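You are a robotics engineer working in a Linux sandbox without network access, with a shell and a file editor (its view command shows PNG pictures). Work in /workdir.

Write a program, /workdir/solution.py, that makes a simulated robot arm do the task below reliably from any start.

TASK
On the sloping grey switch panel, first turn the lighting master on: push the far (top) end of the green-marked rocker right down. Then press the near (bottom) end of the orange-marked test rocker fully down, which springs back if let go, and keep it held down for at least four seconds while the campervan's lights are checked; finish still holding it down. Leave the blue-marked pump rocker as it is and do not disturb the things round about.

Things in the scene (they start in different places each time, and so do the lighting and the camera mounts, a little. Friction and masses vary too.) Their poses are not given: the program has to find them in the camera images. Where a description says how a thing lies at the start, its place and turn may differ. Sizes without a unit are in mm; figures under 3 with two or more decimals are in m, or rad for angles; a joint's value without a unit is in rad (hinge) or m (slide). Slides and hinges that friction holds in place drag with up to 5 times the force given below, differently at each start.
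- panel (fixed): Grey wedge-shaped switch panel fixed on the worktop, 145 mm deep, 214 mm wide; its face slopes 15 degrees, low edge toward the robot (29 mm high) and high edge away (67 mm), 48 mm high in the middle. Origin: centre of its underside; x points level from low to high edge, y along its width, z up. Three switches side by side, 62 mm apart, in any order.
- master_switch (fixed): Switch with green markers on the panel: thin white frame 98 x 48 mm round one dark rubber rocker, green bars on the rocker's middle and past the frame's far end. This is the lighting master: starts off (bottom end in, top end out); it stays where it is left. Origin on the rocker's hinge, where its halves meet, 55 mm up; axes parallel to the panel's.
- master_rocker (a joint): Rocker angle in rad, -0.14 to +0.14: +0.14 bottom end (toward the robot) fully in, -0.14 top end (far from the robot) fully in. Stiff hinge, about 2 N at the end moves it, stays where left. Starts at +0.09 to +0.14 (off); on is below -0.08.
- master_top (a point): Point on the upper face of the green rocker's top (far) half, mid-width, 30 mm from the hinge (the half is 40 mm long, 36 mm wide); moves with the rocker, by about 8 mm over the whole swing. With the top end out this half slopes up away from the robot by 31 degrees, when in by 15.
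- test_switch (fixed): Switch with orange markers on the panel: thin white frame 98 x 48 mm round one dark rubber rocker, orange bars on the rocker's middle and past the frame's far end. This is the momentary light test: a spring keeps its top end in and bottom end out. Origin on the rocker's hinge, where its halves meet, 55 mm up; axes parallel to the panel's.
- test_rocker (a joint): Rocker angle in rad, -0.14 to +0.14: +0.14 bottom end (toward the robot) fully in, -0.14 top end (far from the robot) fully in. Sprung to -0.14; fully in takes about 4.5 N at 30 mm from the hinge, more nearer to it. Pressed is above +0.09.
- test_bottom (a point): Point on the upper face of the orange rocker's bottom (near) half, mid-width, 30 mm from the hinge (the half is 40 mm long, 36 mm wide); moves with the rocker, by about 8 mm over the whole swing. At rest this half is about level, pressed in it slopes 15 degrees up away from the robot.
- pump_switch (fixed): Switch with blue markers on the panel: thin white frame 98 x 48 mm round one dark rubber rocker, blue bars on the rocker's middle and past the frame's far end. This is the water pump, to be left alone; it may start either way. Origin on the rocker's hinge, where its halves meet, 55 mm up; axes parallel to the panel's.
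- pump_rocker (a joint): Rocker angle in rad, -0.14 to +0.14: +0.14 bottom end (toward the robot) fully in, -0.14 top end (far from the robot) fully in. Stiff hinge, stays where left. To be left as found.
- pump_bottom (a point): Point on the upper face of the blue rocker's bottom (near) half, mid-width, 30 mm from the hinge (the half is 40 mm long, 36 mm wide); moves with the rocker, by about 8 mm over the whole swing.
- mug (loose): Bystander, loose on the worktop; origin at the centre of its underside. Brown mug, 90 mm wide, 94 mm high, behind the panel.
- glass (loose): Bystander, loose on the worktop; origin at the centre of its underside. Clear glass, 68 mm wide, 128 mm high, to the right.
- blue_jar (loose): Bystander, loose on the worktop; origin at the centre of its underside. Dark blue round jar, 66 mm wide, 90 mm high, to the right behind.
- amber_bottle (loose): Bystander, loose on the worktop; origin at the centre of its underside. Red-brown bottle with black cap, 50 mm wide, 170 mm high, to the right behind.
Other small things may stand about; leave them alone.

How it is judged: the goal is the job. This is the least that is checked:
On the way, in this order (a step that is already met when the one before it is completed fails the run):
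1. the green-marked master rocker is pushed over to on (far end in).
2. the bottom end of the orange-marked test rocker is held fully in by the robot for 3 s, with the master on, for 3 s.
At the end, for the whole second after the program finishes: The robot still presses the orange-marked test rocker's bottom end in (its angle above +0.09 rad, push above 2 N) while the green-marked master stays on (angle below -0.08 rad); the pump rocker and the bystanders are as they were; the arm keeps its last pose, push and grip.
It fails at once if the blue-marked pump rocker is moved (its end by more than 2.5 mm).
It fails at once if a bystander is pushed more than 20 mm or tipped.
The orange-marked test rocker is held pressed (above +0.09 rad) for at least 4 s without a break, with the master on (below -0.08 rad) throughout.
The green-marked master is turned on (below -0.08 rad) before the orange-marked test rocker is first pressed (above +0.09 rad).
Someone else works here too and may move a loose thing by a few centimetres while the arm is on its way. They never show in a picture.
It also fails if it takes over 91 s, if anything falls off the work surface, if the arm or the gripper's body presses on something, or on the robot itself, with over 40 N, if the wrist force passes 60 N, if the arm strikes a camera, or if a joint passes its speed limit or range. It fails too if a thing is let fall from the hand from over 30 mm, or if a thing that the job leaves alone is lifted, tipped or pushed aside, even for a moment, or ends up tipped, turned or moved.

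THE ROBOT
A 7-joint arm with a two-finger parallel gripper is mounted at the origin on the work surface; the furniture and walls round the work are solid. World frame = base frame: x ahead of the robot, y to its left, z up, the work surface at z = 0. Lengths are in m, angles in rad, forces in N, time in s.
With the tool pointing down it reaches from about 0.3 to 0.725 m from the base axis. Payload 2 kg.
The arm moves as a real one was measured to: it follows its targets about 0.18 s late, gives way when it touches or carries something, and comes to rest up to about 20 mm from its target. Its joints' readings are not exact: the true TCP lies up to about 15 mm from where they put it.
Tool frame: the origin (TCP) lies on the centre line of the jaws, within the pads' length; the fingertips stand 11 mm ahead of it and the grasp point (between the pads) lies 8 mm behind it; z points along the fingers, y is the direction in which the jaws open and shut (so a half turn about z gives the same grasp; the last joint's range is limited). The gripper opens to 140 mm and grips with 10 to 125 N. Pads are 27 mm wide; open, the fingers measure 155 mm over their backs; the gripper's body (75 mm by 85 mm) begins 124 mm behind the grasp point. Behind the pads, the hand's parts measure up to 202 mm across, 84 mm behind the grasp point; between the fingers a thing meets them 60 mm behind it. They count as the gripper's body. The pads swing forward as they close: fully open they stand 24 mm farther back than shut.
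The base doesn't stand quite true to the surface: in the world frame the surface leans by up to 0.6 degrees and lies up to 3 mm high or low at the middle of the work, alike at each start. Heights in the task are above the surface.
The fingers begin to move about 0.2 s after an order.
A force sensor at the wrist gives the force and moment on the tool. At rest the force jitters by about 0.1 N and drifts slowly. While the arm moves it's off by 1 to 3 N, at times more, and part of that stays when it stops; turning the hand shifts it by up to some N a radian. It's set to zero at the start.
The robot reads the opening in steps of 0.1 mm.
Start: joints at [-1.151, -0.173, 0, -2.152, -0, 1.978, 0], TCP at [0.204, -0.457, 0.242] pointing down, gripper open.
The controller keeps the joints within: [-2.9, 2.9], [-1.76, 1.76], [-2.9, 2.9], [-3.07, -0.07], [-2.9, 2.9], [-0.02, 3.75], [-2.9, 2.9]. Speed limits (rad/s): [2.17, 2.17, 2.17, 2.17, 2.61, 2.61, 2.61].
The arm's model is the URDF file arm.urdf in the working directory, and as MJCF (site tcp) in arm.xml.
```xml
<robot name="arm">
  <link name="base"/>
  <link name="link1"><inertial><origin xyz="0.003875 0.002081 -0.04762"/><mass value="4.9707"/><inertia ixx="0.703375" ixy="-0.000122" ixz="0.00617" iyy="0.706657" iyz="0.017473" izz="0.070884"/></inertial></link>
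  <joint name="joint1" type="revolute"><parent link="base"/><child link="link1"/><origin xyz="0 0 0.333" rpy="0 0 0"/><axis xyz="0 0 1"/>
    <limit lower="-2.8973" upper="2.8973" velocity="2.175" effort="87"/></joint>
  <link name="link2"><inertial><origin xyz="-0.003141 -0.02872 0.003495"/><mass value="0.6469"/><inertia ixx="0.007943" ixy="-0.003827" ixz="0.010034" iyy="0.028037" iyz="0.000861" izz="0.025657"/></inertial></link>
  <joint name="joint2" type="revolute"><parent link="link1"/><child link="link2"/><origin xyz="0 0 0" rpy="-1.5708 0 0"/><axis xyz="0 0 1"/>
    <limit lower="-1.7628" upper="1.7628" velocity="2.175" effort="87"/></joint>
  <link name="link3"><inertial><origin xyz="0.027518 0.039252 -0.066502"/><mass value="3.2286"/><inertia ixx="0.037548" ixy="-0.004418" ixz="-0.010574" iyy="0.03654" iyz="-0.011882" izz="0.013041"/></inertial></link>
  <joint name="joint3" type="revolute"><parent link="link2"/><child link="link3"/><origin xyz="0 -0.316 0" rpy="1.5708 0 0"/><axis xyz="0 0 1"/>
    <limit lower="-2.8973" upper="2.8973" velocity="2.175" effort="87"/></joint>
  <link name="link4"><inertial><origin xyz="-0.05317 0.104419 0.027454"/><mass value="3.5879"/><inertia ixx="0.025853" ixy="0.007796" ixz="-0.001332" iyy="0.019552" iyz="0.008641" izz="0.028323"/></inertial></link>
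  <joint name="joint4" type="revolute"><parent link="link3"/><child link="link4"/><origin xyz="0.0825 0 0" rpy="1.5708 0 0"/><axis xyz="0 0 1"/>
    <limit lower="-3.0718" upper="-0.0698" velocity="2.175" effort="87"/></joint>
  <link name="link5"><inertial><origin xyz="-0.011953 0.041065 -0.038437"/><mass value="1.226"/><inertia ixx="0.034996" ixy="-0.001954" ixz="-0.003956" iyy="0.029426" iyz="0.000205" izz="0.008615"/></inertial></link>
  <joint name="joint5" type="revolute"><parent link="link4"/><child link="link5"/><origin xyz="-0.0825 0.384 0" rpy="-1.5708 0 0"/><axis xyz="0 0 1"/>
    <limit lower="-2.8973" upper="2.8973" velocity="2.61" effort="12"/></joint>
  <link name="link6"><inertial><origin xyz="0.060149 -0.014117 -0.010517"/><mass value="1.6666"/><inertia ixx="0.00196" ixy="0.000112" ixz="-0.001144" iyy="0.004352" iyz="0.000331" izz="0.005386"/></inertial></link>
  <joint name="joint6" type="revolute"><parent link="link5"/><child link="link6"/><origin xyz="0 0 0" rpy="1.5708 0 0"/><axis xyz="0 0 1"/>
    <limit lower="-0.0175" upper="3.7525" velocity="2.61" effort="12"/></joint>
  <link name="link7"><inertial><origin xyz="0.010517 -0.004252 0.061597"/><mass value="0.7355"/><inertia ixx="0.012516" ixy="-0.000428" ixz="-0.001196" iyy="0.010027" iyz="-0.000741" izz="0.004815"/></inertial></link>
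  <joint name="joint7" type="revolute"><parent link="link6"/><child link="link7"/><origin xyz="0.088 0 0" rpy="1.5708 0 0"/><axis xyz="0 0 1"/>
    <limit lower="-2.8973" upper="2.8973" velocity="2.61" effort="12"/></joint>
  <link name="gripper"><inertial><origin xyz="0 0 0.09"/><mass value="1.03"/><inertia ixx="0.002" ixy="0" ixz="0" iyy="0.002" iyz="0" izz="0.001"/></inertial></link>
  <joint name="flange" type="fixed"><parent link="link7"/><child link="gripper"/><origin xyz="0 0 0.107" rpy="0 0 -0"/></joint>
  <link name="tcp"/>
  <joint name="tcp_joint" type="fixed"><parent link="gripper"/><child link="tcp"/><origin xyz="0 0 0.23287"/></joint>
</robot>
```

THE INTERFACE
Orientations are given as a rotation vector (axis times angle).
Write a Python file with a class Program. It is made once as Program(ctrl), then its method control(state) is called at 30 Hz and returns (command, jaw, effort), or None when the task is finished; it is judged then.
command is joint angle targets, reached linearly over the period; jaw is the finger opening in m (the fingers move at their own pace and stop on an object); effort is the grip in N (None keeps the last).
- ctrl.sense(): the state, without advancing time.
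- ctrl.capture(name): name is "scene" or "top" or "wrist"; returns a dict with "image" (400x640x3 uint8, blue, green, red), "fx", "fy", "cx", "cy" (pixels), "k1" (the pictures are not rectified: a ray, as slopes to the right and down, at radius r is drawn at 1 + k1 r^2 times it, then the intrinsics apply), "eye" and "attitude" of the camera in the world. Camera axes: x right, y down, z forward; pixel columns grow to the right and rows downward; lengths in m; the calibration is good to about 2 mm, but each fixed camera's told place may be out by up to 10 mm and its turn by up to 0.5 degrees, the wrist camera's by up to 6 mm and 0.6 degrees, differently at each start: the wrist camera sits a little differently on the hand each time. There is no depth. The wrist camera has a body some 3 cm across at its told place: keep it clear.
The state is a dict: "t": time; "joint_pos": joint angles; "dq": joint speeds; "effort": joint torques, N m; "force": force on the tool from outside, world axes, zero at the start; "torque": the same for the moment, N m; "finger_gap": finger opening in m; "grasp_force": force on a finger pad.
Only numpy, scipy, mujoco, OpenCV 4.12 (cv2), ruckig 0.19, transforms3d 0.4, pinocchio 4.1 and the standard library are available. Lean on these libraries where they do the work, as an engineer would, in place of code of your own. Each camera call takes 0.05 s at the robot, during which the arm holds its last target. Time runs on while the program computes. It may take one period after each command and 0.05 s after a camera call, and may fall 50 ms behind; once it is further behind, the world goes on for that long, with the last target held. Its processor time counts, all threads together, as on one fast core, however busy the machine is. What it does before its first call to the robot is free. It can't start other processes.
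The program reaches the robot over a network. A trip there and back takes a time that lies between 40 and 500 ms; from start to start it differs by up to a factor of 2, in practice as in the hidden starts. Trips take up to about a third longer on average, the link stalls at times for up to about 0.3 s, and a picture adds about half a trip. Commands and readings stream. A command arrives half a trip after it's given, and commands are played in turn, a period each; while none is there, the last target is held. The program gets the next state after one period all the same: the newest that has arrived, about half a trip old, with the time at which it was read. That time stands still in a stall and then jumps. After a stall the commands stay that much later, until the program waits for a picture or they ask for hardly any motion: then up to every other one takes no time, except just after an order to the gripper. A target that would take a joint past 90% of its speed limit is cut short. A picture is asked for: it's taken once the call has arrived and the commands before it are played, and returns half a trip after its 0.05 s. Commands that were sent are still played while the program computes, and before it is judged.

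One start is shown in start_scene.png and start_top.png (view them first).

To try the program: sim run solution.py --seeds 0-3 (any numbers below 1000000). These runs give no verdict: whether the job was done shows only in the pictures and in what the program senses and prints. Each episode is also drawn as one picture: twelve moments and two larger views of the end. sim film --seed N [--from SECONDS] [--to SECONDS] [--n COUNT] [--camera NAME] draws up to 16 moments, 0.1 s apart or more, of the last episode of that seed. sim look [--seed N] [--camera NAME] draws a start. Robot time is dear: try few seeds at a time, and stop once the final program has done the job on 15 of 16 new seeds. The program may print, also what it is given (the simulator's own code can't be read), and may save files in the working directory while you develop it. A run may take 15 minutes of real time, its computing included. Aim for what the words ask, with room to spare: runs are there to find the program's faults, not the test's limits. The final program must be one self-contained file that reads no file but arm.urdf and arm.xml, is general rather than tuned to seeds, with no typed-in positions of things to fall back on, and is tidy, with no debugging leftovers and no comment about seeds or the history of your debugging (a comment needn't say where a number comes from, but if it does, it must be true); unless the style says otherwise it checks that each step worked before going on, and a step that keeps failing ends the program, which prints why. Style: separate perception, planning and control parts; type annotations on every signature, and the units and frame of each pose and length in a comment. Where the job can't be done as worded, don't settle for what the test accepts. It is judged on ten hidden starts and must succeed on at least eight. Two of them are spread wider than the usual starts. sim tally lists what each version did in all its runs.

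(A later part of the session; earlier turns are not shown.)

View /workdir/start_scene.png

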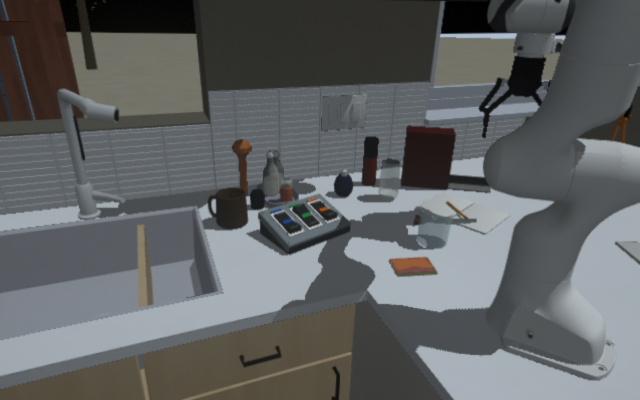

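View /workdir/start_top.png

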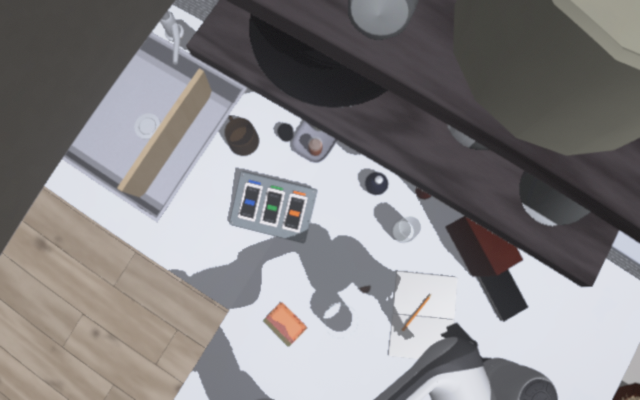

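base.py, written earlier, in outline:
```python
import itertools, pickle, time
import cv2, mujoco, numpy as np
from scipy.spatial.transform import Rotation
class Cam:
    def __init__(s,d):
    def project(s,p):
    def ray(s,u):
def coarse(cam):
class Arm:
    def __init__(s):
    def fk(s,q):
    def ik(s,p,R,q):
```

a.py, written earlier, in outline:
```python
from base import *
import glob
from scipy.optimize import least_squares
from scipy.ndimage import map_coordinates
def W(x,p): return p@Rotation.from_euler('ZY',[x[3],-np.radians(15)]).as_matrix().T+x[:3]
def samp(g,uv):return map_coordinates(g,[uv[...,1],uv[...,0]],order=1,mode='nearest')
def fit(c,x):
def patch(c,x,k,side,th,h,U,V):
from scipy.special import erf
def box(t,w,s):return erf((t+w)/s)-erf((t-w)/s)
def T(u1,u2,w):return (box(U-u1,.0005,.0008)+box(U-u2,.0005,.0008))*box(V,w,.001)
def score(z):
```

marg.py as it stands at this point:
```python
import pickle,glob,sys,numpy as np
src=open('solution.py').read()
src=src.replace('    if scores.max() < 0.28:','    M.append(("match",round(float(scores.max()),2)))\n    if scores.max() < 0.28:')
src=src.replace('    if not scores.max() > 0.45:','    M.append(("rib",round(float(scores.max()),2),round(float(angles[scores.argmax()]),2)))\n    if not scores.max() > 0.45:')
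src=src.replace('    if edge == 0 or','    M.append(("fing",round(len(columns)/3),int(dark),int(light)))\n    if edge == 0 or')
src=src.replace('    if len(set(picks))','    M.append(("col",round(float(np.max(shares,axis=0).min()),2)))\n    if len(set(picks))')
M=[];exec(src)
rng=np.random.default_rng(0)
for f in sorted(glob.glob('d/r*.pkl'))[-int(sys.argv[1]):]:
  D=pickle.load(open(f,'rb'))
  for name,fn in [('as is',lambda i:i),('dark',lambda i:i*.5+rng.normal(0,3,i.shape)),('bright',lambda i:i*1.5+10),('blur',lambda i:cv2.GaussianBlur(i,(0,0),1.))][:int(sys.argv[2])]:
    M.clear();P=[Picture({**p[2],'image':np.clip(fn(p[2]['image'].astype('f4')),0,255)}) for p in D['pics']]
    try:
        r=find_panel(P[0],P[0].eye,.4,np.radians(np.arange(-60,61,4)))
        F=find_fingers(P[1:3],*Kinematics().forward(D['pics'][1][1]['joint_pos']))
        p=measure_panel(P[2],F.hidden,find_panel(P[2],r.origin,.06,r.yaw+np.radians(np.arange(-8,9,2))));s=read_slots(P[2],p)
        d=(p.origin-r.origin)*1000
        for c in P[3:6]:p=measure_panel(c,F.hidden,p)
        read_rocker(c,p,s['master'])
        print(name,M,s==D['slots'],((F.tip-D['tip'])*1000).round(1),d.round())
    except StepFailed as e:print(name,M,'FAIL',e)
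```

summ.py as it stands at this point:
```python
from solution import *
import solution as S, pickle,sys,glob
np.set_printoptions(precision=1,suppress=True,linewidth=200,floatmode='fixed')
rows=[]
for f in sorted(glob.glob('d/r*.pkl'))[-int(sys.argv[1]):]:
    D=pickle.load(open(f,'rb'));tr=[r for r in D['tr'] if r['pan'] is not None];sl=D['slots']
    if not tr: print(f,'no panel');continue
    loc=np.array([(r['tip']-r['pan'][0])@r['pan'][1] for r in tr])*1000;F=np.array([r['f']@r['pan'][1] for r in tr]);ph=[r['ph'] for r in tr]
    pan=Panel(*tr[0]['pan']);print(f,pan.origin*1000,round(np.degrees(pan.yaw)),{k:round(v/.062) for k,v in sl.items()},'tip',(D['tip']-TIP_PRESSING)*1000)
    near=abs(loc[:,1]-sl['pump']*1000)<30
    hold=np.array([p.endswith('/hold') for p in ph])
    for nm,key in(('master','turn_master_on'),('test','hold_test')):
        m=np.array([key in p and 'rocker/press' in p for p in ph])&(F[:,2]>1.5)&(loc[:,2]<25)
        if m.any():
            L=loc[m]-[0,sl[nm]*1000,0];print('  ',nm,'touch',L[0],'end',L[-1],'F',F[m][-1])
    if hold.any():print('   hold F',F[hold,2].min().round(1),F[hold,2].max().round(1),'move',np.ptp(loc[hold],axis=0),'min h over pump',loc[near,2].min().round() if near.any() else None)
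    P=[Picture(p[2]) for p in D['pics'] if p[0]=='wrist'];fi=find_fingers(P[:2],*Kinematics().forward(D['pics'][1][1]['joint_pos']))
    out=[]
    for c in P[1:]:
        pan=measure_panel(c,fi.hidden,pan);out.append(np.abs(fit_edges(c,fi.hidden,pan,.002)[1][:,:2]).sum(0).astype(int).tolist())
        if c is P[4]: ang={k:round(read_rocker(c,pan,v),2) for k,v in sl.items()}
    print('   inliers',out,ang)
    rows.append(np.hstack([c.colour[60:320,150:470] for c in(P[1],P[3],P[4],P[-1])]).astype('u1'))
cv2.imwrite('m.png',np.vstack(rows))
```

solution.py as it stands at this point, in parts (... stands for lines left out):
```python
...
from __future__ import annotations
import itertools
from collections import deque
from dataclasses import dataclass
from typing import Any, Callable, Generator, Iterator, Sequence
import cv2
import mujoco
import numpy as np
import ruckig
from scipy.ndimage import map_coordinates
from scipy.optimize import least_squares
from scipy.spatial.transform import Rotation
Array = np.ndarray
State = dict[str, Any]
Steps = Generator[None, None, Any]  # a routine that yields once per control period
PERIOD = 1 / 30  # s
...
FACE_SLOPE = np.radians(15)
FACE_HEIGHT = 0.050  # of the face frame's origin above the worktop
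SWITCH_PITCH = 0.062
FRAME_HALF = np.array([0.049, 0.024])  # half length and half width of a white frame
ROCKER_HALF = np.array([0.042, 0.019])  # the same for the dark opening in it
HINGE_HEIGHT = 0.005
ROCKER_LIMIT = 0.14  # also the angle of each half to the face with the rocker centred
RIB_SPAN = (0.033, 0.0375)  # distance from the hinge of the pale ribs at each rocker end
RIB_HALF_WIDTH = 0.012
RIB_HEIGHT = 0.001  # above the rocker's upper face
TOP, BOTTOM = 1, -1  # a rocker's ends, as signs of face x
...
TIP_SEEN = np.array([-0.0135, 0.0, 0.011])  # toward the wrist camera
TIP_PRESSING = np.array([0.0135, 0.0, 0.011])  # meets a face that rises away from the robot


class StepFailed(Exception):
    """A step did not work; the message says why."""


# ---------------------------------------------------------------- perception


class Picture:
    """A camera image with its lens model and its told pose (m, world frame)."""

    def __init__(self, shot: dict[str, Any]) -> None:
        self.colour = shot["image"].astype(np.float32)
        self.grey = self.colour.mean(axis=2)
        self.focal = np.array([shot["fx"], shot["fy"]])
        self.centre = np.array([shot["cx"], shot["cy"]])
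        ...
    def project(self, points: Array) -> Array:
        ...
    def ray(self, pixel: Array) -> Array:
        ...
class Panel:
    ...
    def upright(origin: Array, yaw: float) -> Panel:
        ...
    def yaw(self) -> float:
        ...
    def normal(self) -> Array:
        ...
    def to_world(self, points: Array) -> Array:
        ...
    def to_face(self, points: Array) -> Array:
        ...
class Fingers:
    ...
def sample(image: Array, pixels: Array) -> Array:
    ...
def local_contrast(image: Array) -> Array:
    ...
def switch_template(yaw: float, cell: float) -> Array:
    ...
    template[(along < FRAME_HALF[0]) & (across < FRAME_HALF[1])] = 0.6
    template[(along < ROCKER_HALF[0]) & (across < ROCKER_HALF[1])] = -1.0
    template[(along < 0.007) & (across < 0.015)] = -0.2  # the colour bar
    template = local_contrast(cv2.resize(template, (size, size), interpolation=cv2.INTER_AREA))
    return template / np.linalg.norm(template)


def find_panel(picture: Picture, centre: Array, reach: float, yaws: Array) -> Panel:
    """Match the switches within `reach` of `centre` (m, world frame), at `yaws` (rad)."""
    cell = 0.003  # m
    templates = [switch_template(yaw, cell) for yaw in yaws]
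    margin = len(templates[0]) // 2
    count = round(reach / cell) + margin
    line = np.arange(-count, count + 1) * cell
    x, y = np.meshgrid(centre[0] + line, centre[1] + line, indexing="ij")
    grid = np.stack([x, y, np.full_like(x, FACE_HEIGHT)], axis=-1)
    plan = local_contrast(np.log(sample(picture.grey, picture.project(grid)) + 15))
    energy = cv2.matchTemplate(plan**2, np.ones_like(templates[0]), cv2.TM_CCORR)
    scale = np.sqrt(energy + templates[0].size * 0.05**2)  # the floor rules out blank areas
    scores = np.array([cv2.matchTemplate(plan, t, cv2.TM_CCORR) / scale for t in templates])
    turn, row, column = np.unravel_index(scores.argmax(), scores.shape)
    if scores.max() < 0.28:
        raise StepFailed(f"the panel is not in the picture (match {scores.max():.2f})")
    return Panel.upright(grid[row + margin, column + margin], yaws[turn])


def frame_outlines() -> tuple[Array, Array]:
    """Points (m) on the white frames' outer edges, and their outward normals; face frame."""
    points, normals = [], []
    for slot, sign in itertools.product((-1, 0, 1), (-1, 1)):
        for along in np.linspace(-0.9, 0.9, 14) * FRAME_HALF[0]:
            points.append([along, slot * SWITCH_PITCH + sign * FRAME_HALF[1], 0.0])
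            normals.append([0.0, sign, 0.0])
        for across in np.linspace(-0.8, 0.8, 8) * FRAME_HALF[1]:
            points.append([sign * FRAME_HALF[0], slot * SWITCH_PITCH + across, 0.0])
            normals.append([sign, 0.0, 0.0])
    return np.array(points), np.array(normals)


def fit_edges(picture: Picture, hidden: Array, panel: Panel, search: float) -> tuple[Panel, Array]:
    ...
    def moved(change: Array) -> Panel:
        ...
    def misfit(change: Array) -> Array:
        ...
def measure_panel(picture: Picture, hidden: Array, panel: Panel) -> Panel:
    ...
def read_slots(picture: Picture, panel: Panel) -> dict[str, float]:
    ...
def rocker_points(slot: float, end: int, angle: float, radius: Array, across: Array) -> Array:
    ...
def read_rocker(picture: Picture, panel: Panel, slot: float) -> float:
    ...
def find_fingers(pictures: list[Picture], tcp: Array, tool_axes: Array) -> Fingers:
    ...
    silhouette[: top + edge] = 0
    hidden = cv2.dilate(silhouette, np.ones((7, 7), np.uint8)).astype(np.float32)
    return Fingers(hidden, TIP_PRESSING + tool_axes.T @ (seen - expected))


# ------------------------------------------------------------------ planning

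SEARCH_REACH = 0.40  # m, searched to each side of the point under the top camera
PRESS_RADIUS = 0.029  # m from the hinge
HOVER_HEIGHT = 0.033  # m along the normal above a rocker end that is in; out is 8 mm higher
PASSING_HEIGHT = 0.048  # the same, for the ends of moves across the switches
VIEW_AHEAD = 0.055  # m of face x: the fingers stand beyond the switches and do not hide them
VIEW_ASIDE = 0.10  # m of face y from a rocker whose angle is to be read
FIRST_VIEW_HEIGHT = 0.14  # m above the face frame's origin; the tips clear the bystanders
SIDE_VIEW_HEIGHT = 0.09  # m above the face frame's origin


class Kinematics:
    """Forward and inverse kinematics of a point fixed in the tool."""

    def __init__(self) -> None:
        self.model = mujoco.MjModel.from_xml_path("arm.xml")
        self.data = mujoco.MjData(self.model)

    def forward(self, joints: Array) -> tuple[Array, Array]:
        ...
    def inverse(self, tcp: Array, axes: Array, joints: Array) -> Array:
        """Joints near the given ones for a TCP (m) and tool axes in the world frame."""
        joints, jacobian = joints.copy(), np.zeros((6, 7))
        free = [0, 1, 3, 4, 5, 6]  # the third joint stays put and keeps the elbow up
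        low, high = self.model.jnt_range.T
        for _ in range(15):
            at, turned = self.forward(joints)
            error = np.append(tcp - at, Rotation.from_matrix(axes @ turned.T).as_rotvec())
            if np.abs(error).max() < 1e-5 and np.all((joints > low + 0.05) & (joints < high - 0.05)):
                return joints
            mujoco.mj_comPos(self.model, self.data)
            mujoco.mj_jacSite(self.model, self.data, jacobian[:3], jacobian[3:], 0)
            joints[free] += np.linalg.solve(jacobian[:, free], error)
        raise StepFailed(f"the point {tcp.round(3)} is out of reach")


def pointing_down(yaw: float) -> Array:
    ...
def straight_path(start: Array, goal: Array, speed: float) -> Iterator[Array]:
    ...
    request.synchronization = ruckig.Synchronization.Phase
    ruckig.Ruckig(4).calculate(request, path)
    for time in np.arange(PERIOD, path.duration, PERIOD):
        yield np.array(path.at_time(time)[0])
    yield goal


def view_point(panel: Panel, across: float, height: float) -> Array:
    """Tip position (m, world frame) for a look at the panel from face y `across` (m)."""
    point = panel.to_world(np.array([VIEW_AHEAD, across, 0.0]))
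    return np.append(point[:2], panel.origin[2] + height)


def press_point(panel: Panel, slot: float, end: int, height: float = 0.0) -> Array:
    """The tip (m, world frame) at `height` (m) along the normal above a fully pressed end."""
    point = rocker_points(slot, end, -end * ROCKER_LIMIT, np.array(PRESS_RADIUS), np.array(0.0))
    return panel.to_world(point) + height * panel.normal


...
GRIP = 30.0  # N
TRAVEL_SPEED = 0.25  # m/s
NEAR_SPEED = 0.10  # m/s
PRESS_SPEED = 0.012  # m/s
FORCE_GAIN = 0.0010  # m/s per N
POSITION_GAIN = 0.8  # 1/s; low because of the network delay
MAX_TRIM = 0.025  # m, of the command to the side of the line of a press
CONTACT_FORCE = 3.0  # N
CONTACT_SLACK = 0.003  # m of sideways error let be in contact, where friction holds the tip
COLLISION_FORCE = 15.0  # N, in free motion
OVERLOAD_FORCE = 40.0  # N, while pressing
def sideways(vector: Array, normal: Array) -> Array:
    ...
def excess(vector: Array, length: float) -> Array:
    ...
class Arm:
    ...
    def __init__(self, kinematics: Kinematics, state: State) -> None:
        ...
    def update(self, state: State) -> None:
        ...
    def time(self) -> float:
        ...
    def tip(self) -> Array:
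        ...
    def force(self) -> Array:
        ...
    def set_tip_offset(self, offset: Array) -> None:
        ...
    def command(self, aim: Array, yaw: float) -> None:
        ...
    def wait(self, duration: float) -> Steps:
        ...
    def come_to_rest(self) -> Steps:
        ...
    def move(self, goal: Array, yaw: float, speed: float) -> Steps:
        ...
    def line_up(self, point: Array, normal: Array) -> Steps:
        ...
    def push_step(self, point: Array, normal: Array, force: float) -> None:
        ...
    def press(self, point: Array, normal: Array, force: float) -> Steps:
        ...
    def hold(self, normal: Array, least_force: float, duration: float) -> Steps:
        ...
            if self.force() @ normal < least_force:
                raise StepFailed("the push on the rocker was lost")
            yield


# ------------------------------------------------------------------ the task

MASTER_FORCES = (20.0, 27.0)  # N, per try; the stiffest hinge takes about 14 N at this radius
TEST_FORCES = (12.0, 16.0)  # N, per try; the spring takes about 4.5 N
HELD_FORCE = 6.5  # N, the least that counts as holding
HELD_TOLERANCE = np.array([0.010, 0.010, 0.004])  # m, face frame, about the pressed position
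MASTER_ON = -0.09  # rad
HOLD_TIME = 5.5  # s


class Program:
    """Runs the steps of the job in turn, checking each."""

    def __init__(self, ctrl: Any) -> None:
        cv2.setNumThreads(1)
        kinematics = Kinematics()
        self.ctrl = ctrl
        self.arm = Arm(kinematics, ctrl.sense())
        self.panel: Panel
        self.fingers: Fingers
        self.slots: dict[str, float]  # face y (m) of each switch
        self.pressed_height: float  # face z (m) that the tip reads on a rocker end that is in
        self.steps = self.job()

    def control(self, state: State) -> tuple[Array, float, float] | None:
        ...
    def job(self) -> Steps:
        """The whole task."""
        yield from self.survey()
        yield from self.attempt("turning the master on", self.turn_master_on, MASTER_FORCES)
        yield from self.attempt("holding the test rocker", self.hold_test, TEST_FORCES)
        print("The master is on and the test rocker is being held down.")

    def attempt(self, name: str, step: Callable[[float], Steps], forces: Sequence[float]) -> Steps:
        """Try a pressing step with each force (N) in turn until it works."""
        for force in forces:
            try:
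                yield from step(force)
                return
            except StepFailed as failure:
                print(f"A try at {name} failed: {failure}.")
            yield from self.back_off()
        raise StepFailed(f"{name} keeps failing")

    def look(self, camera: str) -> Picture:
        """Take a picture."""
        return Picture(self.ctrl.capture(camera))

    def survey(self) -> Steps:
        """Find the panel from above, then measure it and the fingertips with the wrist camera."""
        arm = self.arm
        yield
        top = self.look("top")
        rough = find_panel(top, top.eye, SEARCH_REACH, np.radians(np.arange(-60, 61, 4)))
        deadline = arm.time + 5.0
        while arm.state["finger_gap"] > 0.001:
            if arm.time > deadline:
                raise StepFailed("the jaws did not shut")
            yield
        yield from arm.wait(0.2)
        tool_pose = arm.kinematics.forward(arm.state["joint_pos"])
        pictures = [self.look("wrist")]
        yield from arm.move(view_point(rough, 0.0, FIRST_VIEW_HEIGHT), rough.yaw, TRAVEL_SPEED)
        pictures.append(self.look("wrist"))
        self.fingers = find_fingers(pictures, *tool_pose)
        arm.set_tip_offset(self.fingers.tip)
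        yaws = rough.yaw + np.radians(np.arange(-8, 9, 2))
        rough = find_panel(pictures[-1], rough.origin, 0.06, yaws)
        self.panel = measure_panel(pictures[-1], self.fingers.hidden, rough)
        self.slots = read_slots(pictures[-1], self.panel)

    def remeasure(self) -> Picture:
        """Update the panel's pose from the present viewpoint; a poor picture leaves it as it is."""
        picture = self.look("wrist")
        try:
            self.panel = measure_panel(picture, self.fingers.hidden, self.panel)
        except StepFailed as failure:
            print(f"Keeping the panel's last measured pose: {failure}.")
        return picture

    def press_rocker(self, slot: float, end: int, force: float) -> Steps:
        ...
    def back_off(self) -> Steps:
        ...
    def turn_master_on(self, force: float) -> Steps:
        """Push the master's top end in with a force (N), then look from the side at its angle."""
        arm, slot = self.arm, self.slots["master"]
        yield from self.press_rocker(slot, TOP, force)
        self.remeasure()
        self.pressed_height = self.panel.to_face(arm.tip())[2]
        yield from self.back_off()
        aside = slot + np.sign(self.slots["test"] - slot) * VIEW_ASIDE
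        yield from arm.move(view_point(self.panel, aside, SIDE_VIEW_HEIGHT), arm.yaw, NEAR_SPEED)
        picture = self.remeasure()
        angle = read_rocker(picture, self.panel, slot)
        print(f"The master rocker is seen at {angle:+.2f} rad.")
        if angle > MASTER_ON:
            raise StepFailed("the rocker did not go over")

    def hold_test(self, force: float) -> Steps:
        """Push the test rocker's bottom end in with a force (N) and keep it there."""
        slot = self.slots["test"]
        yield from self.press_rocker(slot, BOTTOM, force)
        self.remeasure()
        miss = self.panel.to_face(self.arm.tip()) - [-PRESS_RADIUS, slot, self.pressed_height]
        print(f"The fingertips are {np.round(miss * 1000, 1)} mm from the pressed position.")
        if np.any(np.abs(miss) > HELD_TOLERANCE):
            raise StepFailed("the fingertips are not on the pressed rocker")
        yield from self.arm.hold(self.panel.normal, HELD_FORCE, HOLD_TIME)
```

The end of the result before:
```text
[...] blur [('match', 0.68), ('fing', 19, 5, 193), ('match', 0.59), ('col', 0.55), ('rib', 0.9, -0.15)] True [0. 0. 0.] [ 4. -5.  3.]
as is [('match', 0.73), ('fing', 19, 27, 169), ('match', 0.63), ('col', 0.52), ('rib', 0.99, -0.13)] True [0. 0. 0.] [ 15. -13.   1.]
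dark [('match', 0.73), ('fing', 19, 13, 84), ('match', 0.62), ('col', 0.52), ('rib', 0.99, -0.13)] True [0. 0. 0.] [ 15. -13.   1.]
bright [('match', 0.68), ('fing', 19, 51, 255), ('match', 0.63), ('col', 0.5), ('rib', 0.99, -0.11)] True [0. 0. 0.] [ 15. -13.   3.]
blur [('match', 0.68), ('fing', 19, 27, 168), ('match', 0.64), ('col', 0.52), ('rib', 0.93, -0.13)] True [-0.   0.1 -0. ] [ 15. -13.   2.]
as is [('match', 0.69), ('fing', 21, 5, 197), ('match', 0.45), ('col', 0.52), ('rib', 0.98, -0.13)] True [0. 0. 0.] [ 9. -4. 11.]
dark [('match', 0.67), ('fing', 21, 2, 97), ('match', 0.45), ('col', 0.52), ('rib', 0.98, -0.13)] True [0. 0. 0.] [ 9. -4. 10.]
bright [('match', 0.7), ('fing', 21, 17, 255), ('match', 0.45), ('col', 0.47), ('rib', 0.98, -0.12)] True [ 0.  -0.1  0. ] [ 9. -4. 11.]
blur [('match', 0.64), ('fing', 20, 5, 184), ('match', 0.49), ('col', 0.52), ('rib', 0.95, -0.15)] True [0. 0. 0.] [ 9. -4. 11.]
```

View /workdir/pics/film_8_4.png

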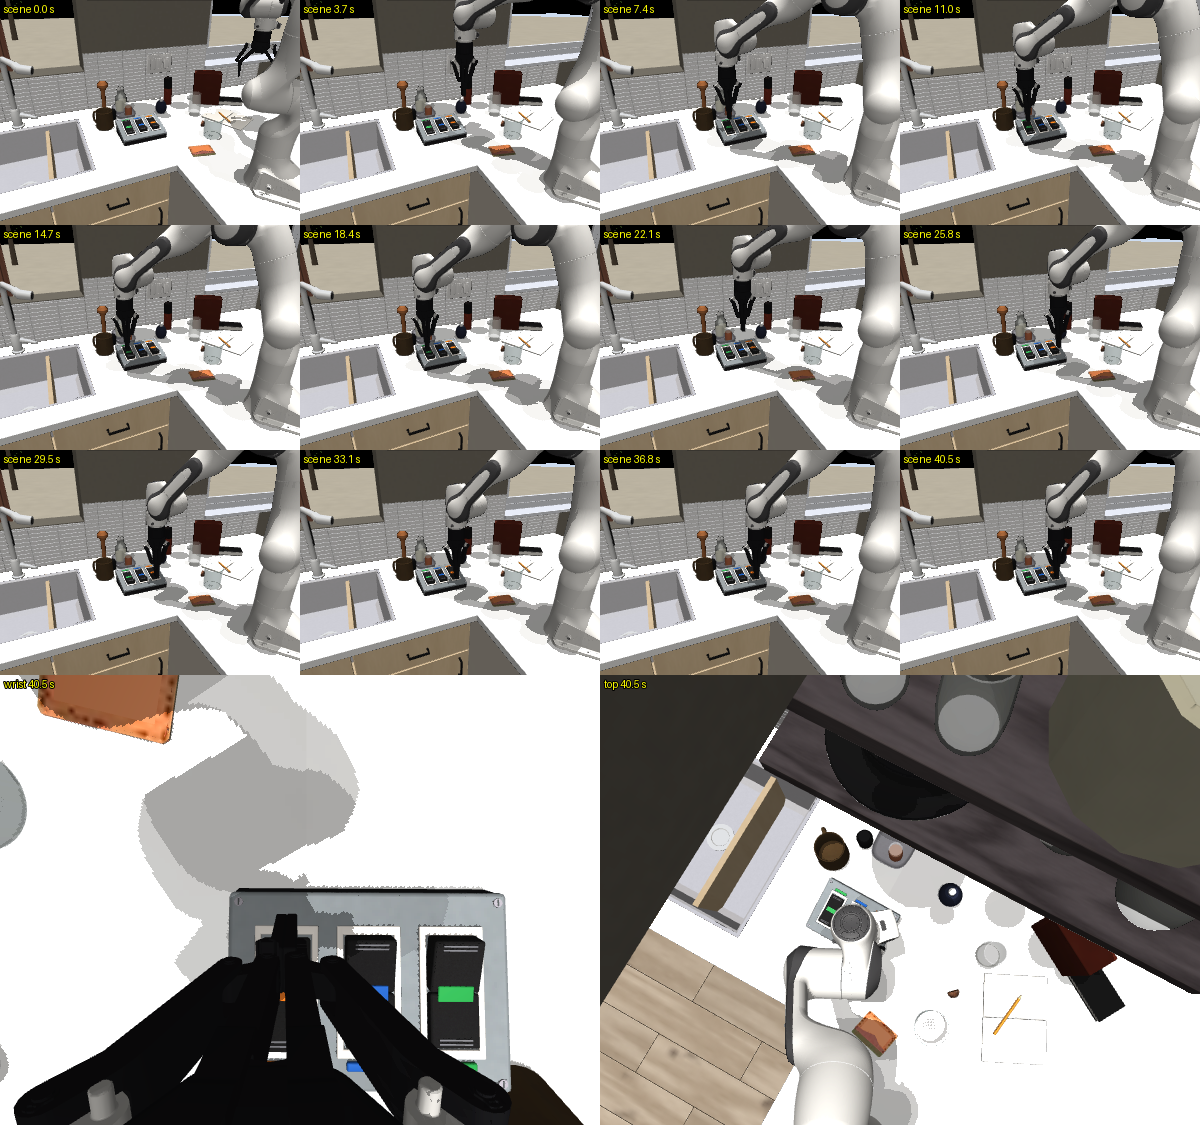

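```bash
cd /workdir; cat base.py > probe.py; cat >> probe.py <<'E'
class Program:
    def __init__(s, ctrl):
        s.c=ctrl; s.log=[]; s.g=s.run()
    def control(s, st):
        s.st=st
        try: next(s.g)
        except StopIteration:
            pickle.dump(s.log,open('d/shelf.pkl','wb')); return None
        return s.q,.14,30
    def go(s,q1,T):
        q0=s.q.copy();n=int(T*30)
        for i in range(1,n+1):
            x=i/n;s.q=q0+(np.array(q1)-q0)*x**3*(10-15*x+6*x*x);yield
        for i in range(20):yield
        s.log.append(s.c.capture('wrist'))
    def run(s):
        s.q=np.array(s.st['joint_pos']);s.log.append(s.c.capture('top'))
        yield from s.go([-1.15,-1.2,0,-2.8,0,2.0,0],2.5)
        yield from s.go([-.5,-1.4,0,-2.85,0,2.75,0],2.5)
E
python3 -c "
from base import *
A=Arm()
for q in ([-1.15,-1.2,0,-2.8,0,2.0,0],[-.5,-1.4,0,-2.85,0,2.75,0],[-.82,-1.3,0,-2.82,0,2.37,0]):
  p,R=A.fk(q);print(p,R[:,2],p@[.87,-.49,0],A.d.xpos[[4,6]])"
```

```text
[ 0.13685695 -0.30579212  0.31687829] [ 0.15907744 -0.35544481 -0.92106099] 0.2689036860259361 [[-0.10809732  0.24154486  0.52439828]
 [ 0.04968148 -0.11100474  0.59565048]]
[ 0.37289262 -0.20370388  0.5900594 ] [ 0.84560666 -0.46194563 -0.26749883] 0.4242314795525945 [[-0.26097511  0.14257192  0.46800922]
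 [ 0.0648379  -0.03541712  0.59618111]]
[ 0.27993132 -0.29999648  0.44071837] [ 0.51254517 -0.54929017 -0.65998315] 0.390538521112422 [[-0.19266956  0.2064875   0.49702318]
 [ 0.06610981 -0.07084572  0.59891417]]
```

```bash
cd /workdir; sim run probe.py --seeds 4; python3 - <<'E'
from base import *
L=pickle.load(open('d/shelf.pkl','rb'));top=Cam(L[0]);w=Cam(L[2]);im=cv2.resize(np.clip(w.image*1.5,0,255).astype('u1'),None,fx=2,fy=2)
for z in np.arange(.55,.96,.05):
    ps=[]
    for u in ((180,58),(400,178),(597,287)):
        r=top.ray(u);ps.append(top.eye+r*(z-top.eye[2])/r[2])
    P=np.array([ps[0]+(ps[2]-ps[0])*t for t in np.linspace(.35,.45,2)]);uv=(w.project(P)*2).astype(int)
    cv2.line(im,tuple(map(int,uv[0])),tuple(map(int,uv[1])),(0,0,255),1);cv2.putText(im,f'{z:.2f} n={ps[1]@[.87,-.49,0]:.3f}',tuple(map(int,uv[1])),0,.5,(0,255,255))
cv2.imwrite('m.png',im)
E
```

View /workdir/m.png

```text
seed 4: ran (8.61 s)
  peaks (forces smoothed over 0.04 s; joint_speed as a share of its limit): {'wrist_N': 0.75, 'joint_speed': 0.36}
seed 4 drawn, picture: /workdir/pics/film_9_4.png
1 run
```

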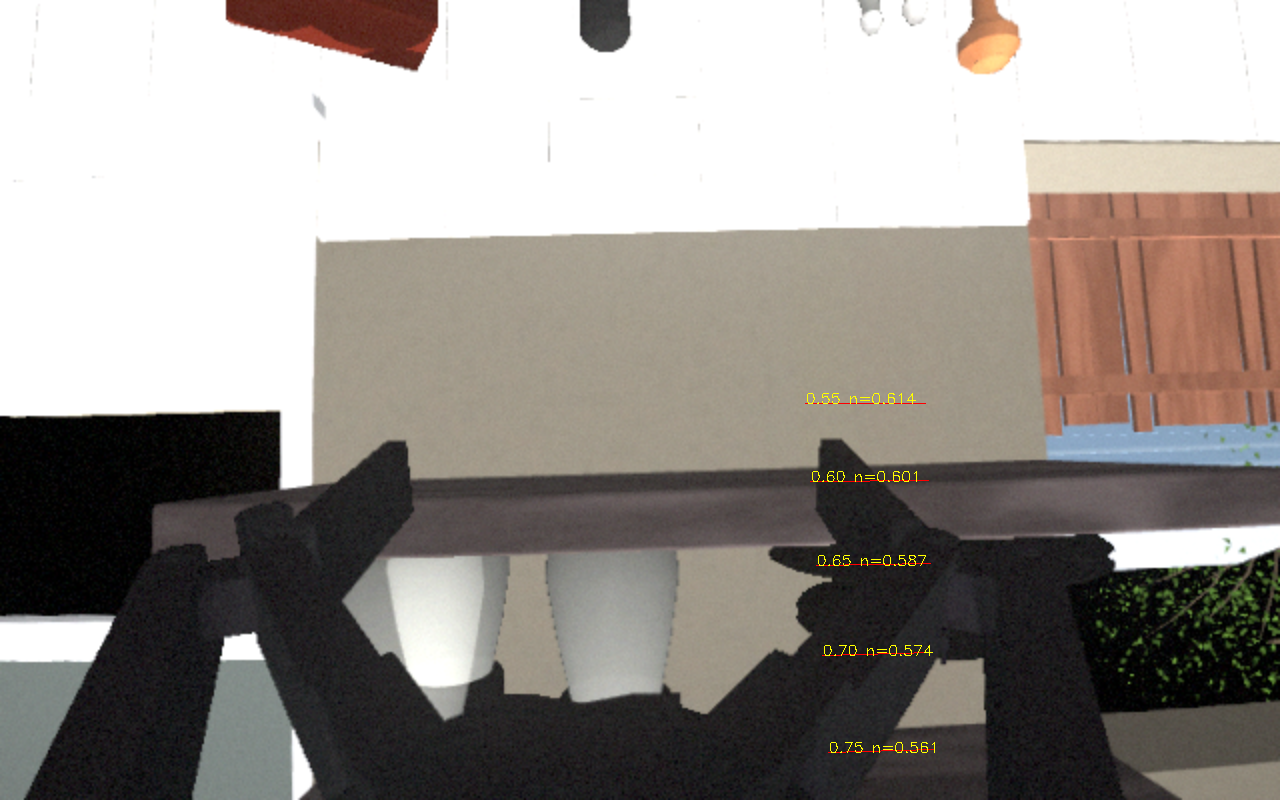

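```bash
cd /workdir; python3 - <<'E'
s=open('solution.py').read()
def rep(a,b):
    global s
    assert s.count(a)==1,a
    s=s.replace(a,b)
a=s.index('def find_panel');b=s.index('def frame_outlines')
s=s[:a]+'''def match_switches(
    picture: Picture, centre: Array, normal: Array, reach: float, yaws: Array
) -> tuple[float, Panel]:
    """The best match (score up to 1) of the switches at any of `yaws` (rad).

    The search covers `reach` (m) to each side of `centre` (m, world frame) in the plane
    through it with the given normal.
    """
    cell = 0.003  # m
    templates = [switch_template(yaw, cell) for yaw in yaws]
    margin = len(templates[0]) // 2
    count = round(reach / cell) + margin
    line = np.arange(-count, count + 1) * cell
    x, y = np.meshgrid(line, line, indexing="ij")
    grid = centre + np.stack([x, y, -(x * normal[0] + y * normal[1]) / normal[2]], axis=-1)
    plan = local_contrast(np.log(sample(picture.grey, picture.project(grid)) + 15))
    energy = cv2.matchTemplate(plan**2, np.ones_like(templates[0]), cv2.TM_CCORR)
    scale = np.sqrt(energy + templates[0].size * 0.05**2)  # the floor rules out blank areas
    scores = np.array([cv2.matchTemplate(plan, t, cv2.TM_CCORR) / scale for t in templates])
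    turn, row, column = np.unravel_index(scores.argmax(), scores.shape)
    return float(scores.max()), Panel.upright(grid[row + margin, column + margin], yaws[turn])


def find_panel(picture: Picture) -> Panel:
    """A rough pose of the panel, searching 0.4 m to each side below the top camera."""
    centre, up = np.append(picture.eye[:2], FACE_HEIGHT), np.array([0.0, 0.0, 1.0])
    score, panel = match_switches(picture, centre, up, 0.4, np.radians(np.arange(-60, 61, 4)))
    if score < LEAST_MATCH:
        raise StepFailed(f"the top camera does not show the panel (match {score:.2f})")
    return panel


def find_panel_near(picture: Picture, rough: Panel) -> Panel:
    """The panel's pose to within a few mm, from a wrist picture and a rough pose."""
    yaws = rough.yaw + np.radians(np.arange(-6, 7, 2))
    matches = [
        match_switches(picture, rough.origin + [0.0, 0.0, rise], rough.normal, 0.06, yaws)
        for rise in np.linspace(-0.02, 0.02, 5)
    ]
    score, panel = max(matches, key=lambda match: match[0])
    if score < LEAST_MATCH:
        raise StepFailed(f"the wrist camera does not show the panel (match {score:.2f})")
    return panel


'''+s[b:]
rep('''# ---------------------------------------------------------------- perception

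''','''# ---------------------------------------------------------------- perception

LEAST_MATCH = 0.3  # correlation below which the switches count as not found

''')
rep('''SEARCH_REACH = 0.40  # m, searched to each side of the point under the top camera
''','')
a=s.index('FIRST_VIEW_HEIGHT = ');b=s.index('class Kinematics')
s=s[:a]+'''# Tip heights above the face frame's origin. The arm arrives high, over the bystanders, and
# comes down before it reaches forward, so that its wrist stays below the shelf on the wall.
ARRIVAL_HEIGHT = 0.13  # m
VIEW_HEIGHT = 0.08  # m


'''+s[b:]
a=s.index('def view_point');b=s.index('def press_point')
s=s[:a]+'''def arrival_point(panel: Panel) -> Array:
    """Tip position (m, world frame) high above the switches' near ends."""
    point = panel.to_world(np.array([-FRAME_HALF[0], 0.0, 0.0]))
    return np.append(point[:2], panel.origin[2] + ARRIVAL_HEIGHT)


def view_point(panel: Panel, across: float) -> Array:
    """Tip position (m, world frame) for a look at the panel from face y `across` (m)."""
    point = panel.to_world(np.array([VIEW_AHEAD, across, 0.0]))
    return np.append(point[:2], panel.origin[2] + VIEW_HEIGHT)


'''+s[b:]
rep('view_point(self.panel, aside, SIDE_VIEW_HEIGHT)','view_point(self.panel, aside)')
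rep('''HELD_TOLERANCE = np.array([0.010, 0.010, 0.004])  # m, face frame, about the pressed position
''','''HELD_SPREAD = 0.010  # m along the face that the tip may be from the pressed position
HELD_RISE = 0.0045  # m that it may be above it: about half the stroke
''')
rep('if np.any(np.abs(miss) > HELD_TOLERANCE):','if np.abs(miss[:2]).max() > HELD_SPREAD or miss[2] > HELD_RISE:')
rep('MASTER_FORCES = (','VIEWPOINTS = (0.0, 0.04, -0.04)  # m of face y, per try at measuring the panel\nMASTER_FORCES = (')
rep('''        self.panel: Panel
''','''        self.panel: Panel
        self.start_picture: Picture  # from the wrist, with the jaws shut
        self.start_pose: tuple[Array, Array]  # TCP (m) and tool axes for it, world frame
''')
rep('''        yield from self.survey()
''','''        yield from self.go_to_panel()
        yield from self.attempt("measuring the panel", self.survey, VIEWPOINTS)
''')
rep('''    def attempt(self, name: str, step: Callable[[float], Steps], forces: Sequence[float]) -> Steps:
        """Try a pressing step with each force (N) in turn until it works."""
        for force in forces:
            try:
                yield from step(force)
''','''    def attempt(self, name: str, step: Callable[[float], Steps], tries: Sequence[float]) -> Steps:
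        """Run a step with each of its settings in turn until it works."""
        for setting in tries:
            try:
                yield from step(setting)
''')
a=s.index('    def survey');b=s.index('    def remeasure')
s=s[:a]+'''    def go_to_panel(self) -> Steps:
        """Find the panel from above while the jaws shut, then travel to it."""
        arm = self.arm
        yield  # sends the order to shut
        self.panel = find_panel(self.look("top"))
        deadline = arm.time + 6.0
        while arm.state["finger_gap"] > 0.001:
            if arm.time > deadline:
                raise StepFailed("the jaws did not shut")
            yield
        yield from arm.wait(0.2)
        self.start_pose = arm.kinematics.forward(arm.state["joint_pos"])
        self.start_picture = self.look("wrist")
        yield from arm.move(arrival_point(self.panel), self.panel.yaw, TRAVEL_SPEED)

    def survey(self, across: float) -> Steps:
        """Measure the fingertips, the panel and its switches' order from face y `across` (m)."""
        yield from self.arm.move(view_point(self.panel, across), self.panel.yaw, NEAR_SPEED)
        picture = self.look("wrist")
        self.fingers = find_fingers([self.start_picture, picture], *self.start_pose)
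        self.arm.set_tip_offset(self.fingers.tip)
        panel = measure_panel(picture, self.fingers.hidden, find_panel_near(picture, self.panel))
        self.slots = read_slots(picture, panel)
        self.panel = panel

'''+s[b:]
rep('''            if np.abs(error).max() < 1e-5 and np.all((joints > low + 0.05) & (joints < high - 0.05)):
''','''            in_range = np.all((joints > low + 0.05) & (joints < high - 0.05))
            if in_range and np.abs(error).max() < 1e-5:
''')
open('solution.py','w').write(s)

s=open('marg.py').read()
s=s.replace("""src=src.replace('    if scores.max() < 0.28:','    M.append(("match",round(float(scores.max()),2)))\\n    if scores.max() < 0.28:')""","""src=src.replace('    if score < LEAST','    M.append(("match",round(score,2)))\\n    if score < LEAST')""")
s=s.replace("find_panel(P[0],P[0].eye,.4,np.radians(np.arange(-60,61,4)))","find_panel(P[0])").replace("find_panel(P[2],r.origin,.06,r.yaw+np.radians(np.arange(-8,9,2)))","find_panel_near(P[2],r)")
open('marg.py','w').write(s)
s=open('summ.py').read()
s=s.replace("if r['pan'] is not None]","if r['pan'] is not None and 'go_to' not in r['ph'] and 'survey' not in r['ph']]").replace("rows.append(np.hstack([c.colour[60:320,150:470] for c in(P[1],P[3],P[4],P[-1])]).astype('u1'))","rows.append(np.hstack([c.colour[70:300,130:490] for c in(P[1],P[3],P[4],P[-1])]).astype('u1'))")
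open('summ.py','w').write(s)
E
python3 marg.py 5 1; cat solution.py hooks.txt > dev.py; sim run dev.py --seeds 100-103 | grep -v drawn; python3 summ.py 4; python3 marg.py 4 1
```

View /workdir/m.png

```text
as is [('match', 0.7), ('fing', 21, 7, 168), ('match', 0.53), ('col', 0.56), ('rib', 0.98, -0.13)] True [0. 0. 0.] [ 9. -1.  8.]
as is [('match', 0.73), ('fing', 19, 5, 190), ('match', 0.63), ('col', 0.55), ('rib', 0.98, -0.13)] True [0. 0. 0.] [  7. -10.   4.]
as is [('match', 0.74), ('fing', 19, 5, 194), ('match', 0.61), ('col', 0.56), ('rib', 0.95, -0.14)] True [0. 0. 0.] [ 4. -5.  3.]
as is [('match', 0.73), ('fing', 19, 27, 169), ('match', 0.66), ('col', 0.52), ('rib', 0.99, -0.13)] True [0. 0. 0.] [ 15. -13.   1.]
as is [('match', 0.69), ('fing', 21, 5, 197), ('match', 0.63), ('col', 0.52), ('rib', 0.98, -0.13)] True [0. 0. 0.] [ 9. -4. 11.]
seed 100: ran (41.44 s, 0.23 s of it while the program computed)
  peaks (forces smoothed over 0.04 s; joint_speed as a share of its limit): {'wrist_N': 18.64, 'joint_speed': 0.33}
  printed:
    The master rocker is seen at -0.14 rad.
    The fingertips are [-4.4  0.9 -0.7] mm from the pressed position.
    The master is on and the test rocker is being held down.
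    d/r2195020.pkl
seed 101: ran (41.21 s, 0.29 s of it while the program computed)
  peaks (forces smoothed over 0.04 s; joint_speed as a share of its limit): {'wrist_N': 17.8, 'joint_speed': 0.32}
  printed:
    The master rocker is seen at -0.14 rad.
    The fingertips are [-2.1 -0.6 -0.6] mm from the pressed position.
    The master is on and the test rocker is being held down.
    d/r2195042.pkl
seed 102: ran (41.95 s, 0.17 s of it while the program computed)
  peaks (forces smoothed over 0.04 s; joint_speed as a share of its limit): {'wrist_N': 18.66, 'joint_speed': 0.32}
  printed:
    The master rocker is seen at -0.12 rad.
    The fingertips are [-3.8 -0.5 -0.6] mm from the pressed position.
    The master is on and the test rocker is being held down.
    d/r2194979.pkl
seed 103: ran (42.83 s, 0.35 s of it while the program computed)
  peaks (forces smoothed over 0.04 s; joint_speed as a share of its limit): {'wrist_N': 18.51, 'joint_speed': 0.23}
  printed:
    The master rocker is seen at -0.14 rad.
    The fingertips are [-2.6  0.3  0.1] mm from the pressed position.
    The master is on and the test rocker is being held down.
    d/r2195107.pkl
4 run
d/r2194979.pkl [584.0 -13.4  51.7] -5 {'master': 0, 'test': -1, 'pump': 1} tip [-3.1 -0.0  0.9]
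   master touch [26.4 -0.1 17.6] end [27.2 -0.2  9.9] F [-2.8 -0.4 18.5]
   test touch [-32.2  -0.2  18.9] end [-33.1  -0.2   9.3] F [-3.6 -0.6 11.2]
   hold F 11.1 11.3 move [0.0 0.0 0.0] min h over pump None
   inliers [[44, 78], [28, 73], [28, 72], [48, 81], [23, 32], [19, 34], [19, 34]] {'master': -0.12, 'test': -0.13, 'pump': 0.07}
d/r2195020.pkl [536.9  36.5  55.4] -29 {'master': 0, 'test': 1, 'pump': -1} tip [ 3.9  0.1 -1.2]
   master touch [26.8 -0.8 14.3] end [27.7 -0.8  6.2] F [-1.7 -2.4 18.1]
   test touch [-32.9   1.1  15.2] end [-33.8   1.0   5.5] F [-4.0 -0.2 10.9]
   hold F 10.9 11.1 move [0.0 0.0 0.0] min h over pump None
   inliers [[43, 78], [30, 65], [30, 60], [47, 66], [20, 29], [21, 28], [22, 28]] {'master': -0.14, 'test': -0.16, 'pump': 0.08}
d/r2195042.pkl [482.4  81.2  56.5] 37 {'master': -1, 'test': 0, 'pump': 1} tip [ 3.9 -0.7 -1.2]
   master touch [27.6  0.1 12.3] end [28.5  0.1  4.6] F [-1.4  2.0 17.9]
   test touch [-30.2  -0.0  12.5] end [-31.1   0.1   3.8] F [-1.9  0.7 11.3]
   hold F 11.2 11.4 move [0.0 0.0 0.0] min h over pump 53.0
   inliers [[41, 80], [34, 69], [36, 67], [45, 71], [20, 34], [21, 26], [20, 27]] {'master': -0.14, 'test': -0.15, 'pump': -0.09}
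d/r2195107.pkl [ 538.2 -114.0   55.8] 26 {'master': 1, 'test': 0, 'pump': -1} tip [ 2.5 -3.5 -0.7]
   master touch [27.4  0.8 14.1] end [28.5  0.9  5.5] F [-1.4  1.8 18.1]
   test touch [-30.5   0.6  15.0] end [-31.3   0.7   6.2] F [-1.6  1.5 10.9]
   hold F 10.8 10.9 move [0.0 0.0 0.0] min h over pump 55.0
   inliers [[41, 69], [33, 56], [34, 58], [46, 75], [19, 29], [22, 23], [22, 25]] {'master': -0.14, 'test': -0.1, 'pump': 0.01}
as is [('match', 0.66), ('fing', 20, 9, 199), ('match', 0.57), ('col', 0.53), ('rib', 0.96, -0.12)] True [0. 0. 0.] [ -5. -15.   2.]
as is [('match', 0.71), ('fing', 20, 40, 172), ('match', 0.53), ('col', 0.49), ('rib', 0.92, -0.14)] True [0. 0. 0.] [16.  5.  5.]
as is [('match', 0.77), ('fing', 20, 5, 171), ('match', 0.56), ('col', 0.55), ('rib', 0.97, -0.14)] True [0. 0. 0.] [10. -1.  7.]
as is [('match', 0.73), ('fing', 20, 35, 148), ('match', 0.6), ('col', 0.49), ('rib', 0.72, -0.14)] True [0. 0. 0.] [  8. -21.   6.]
```

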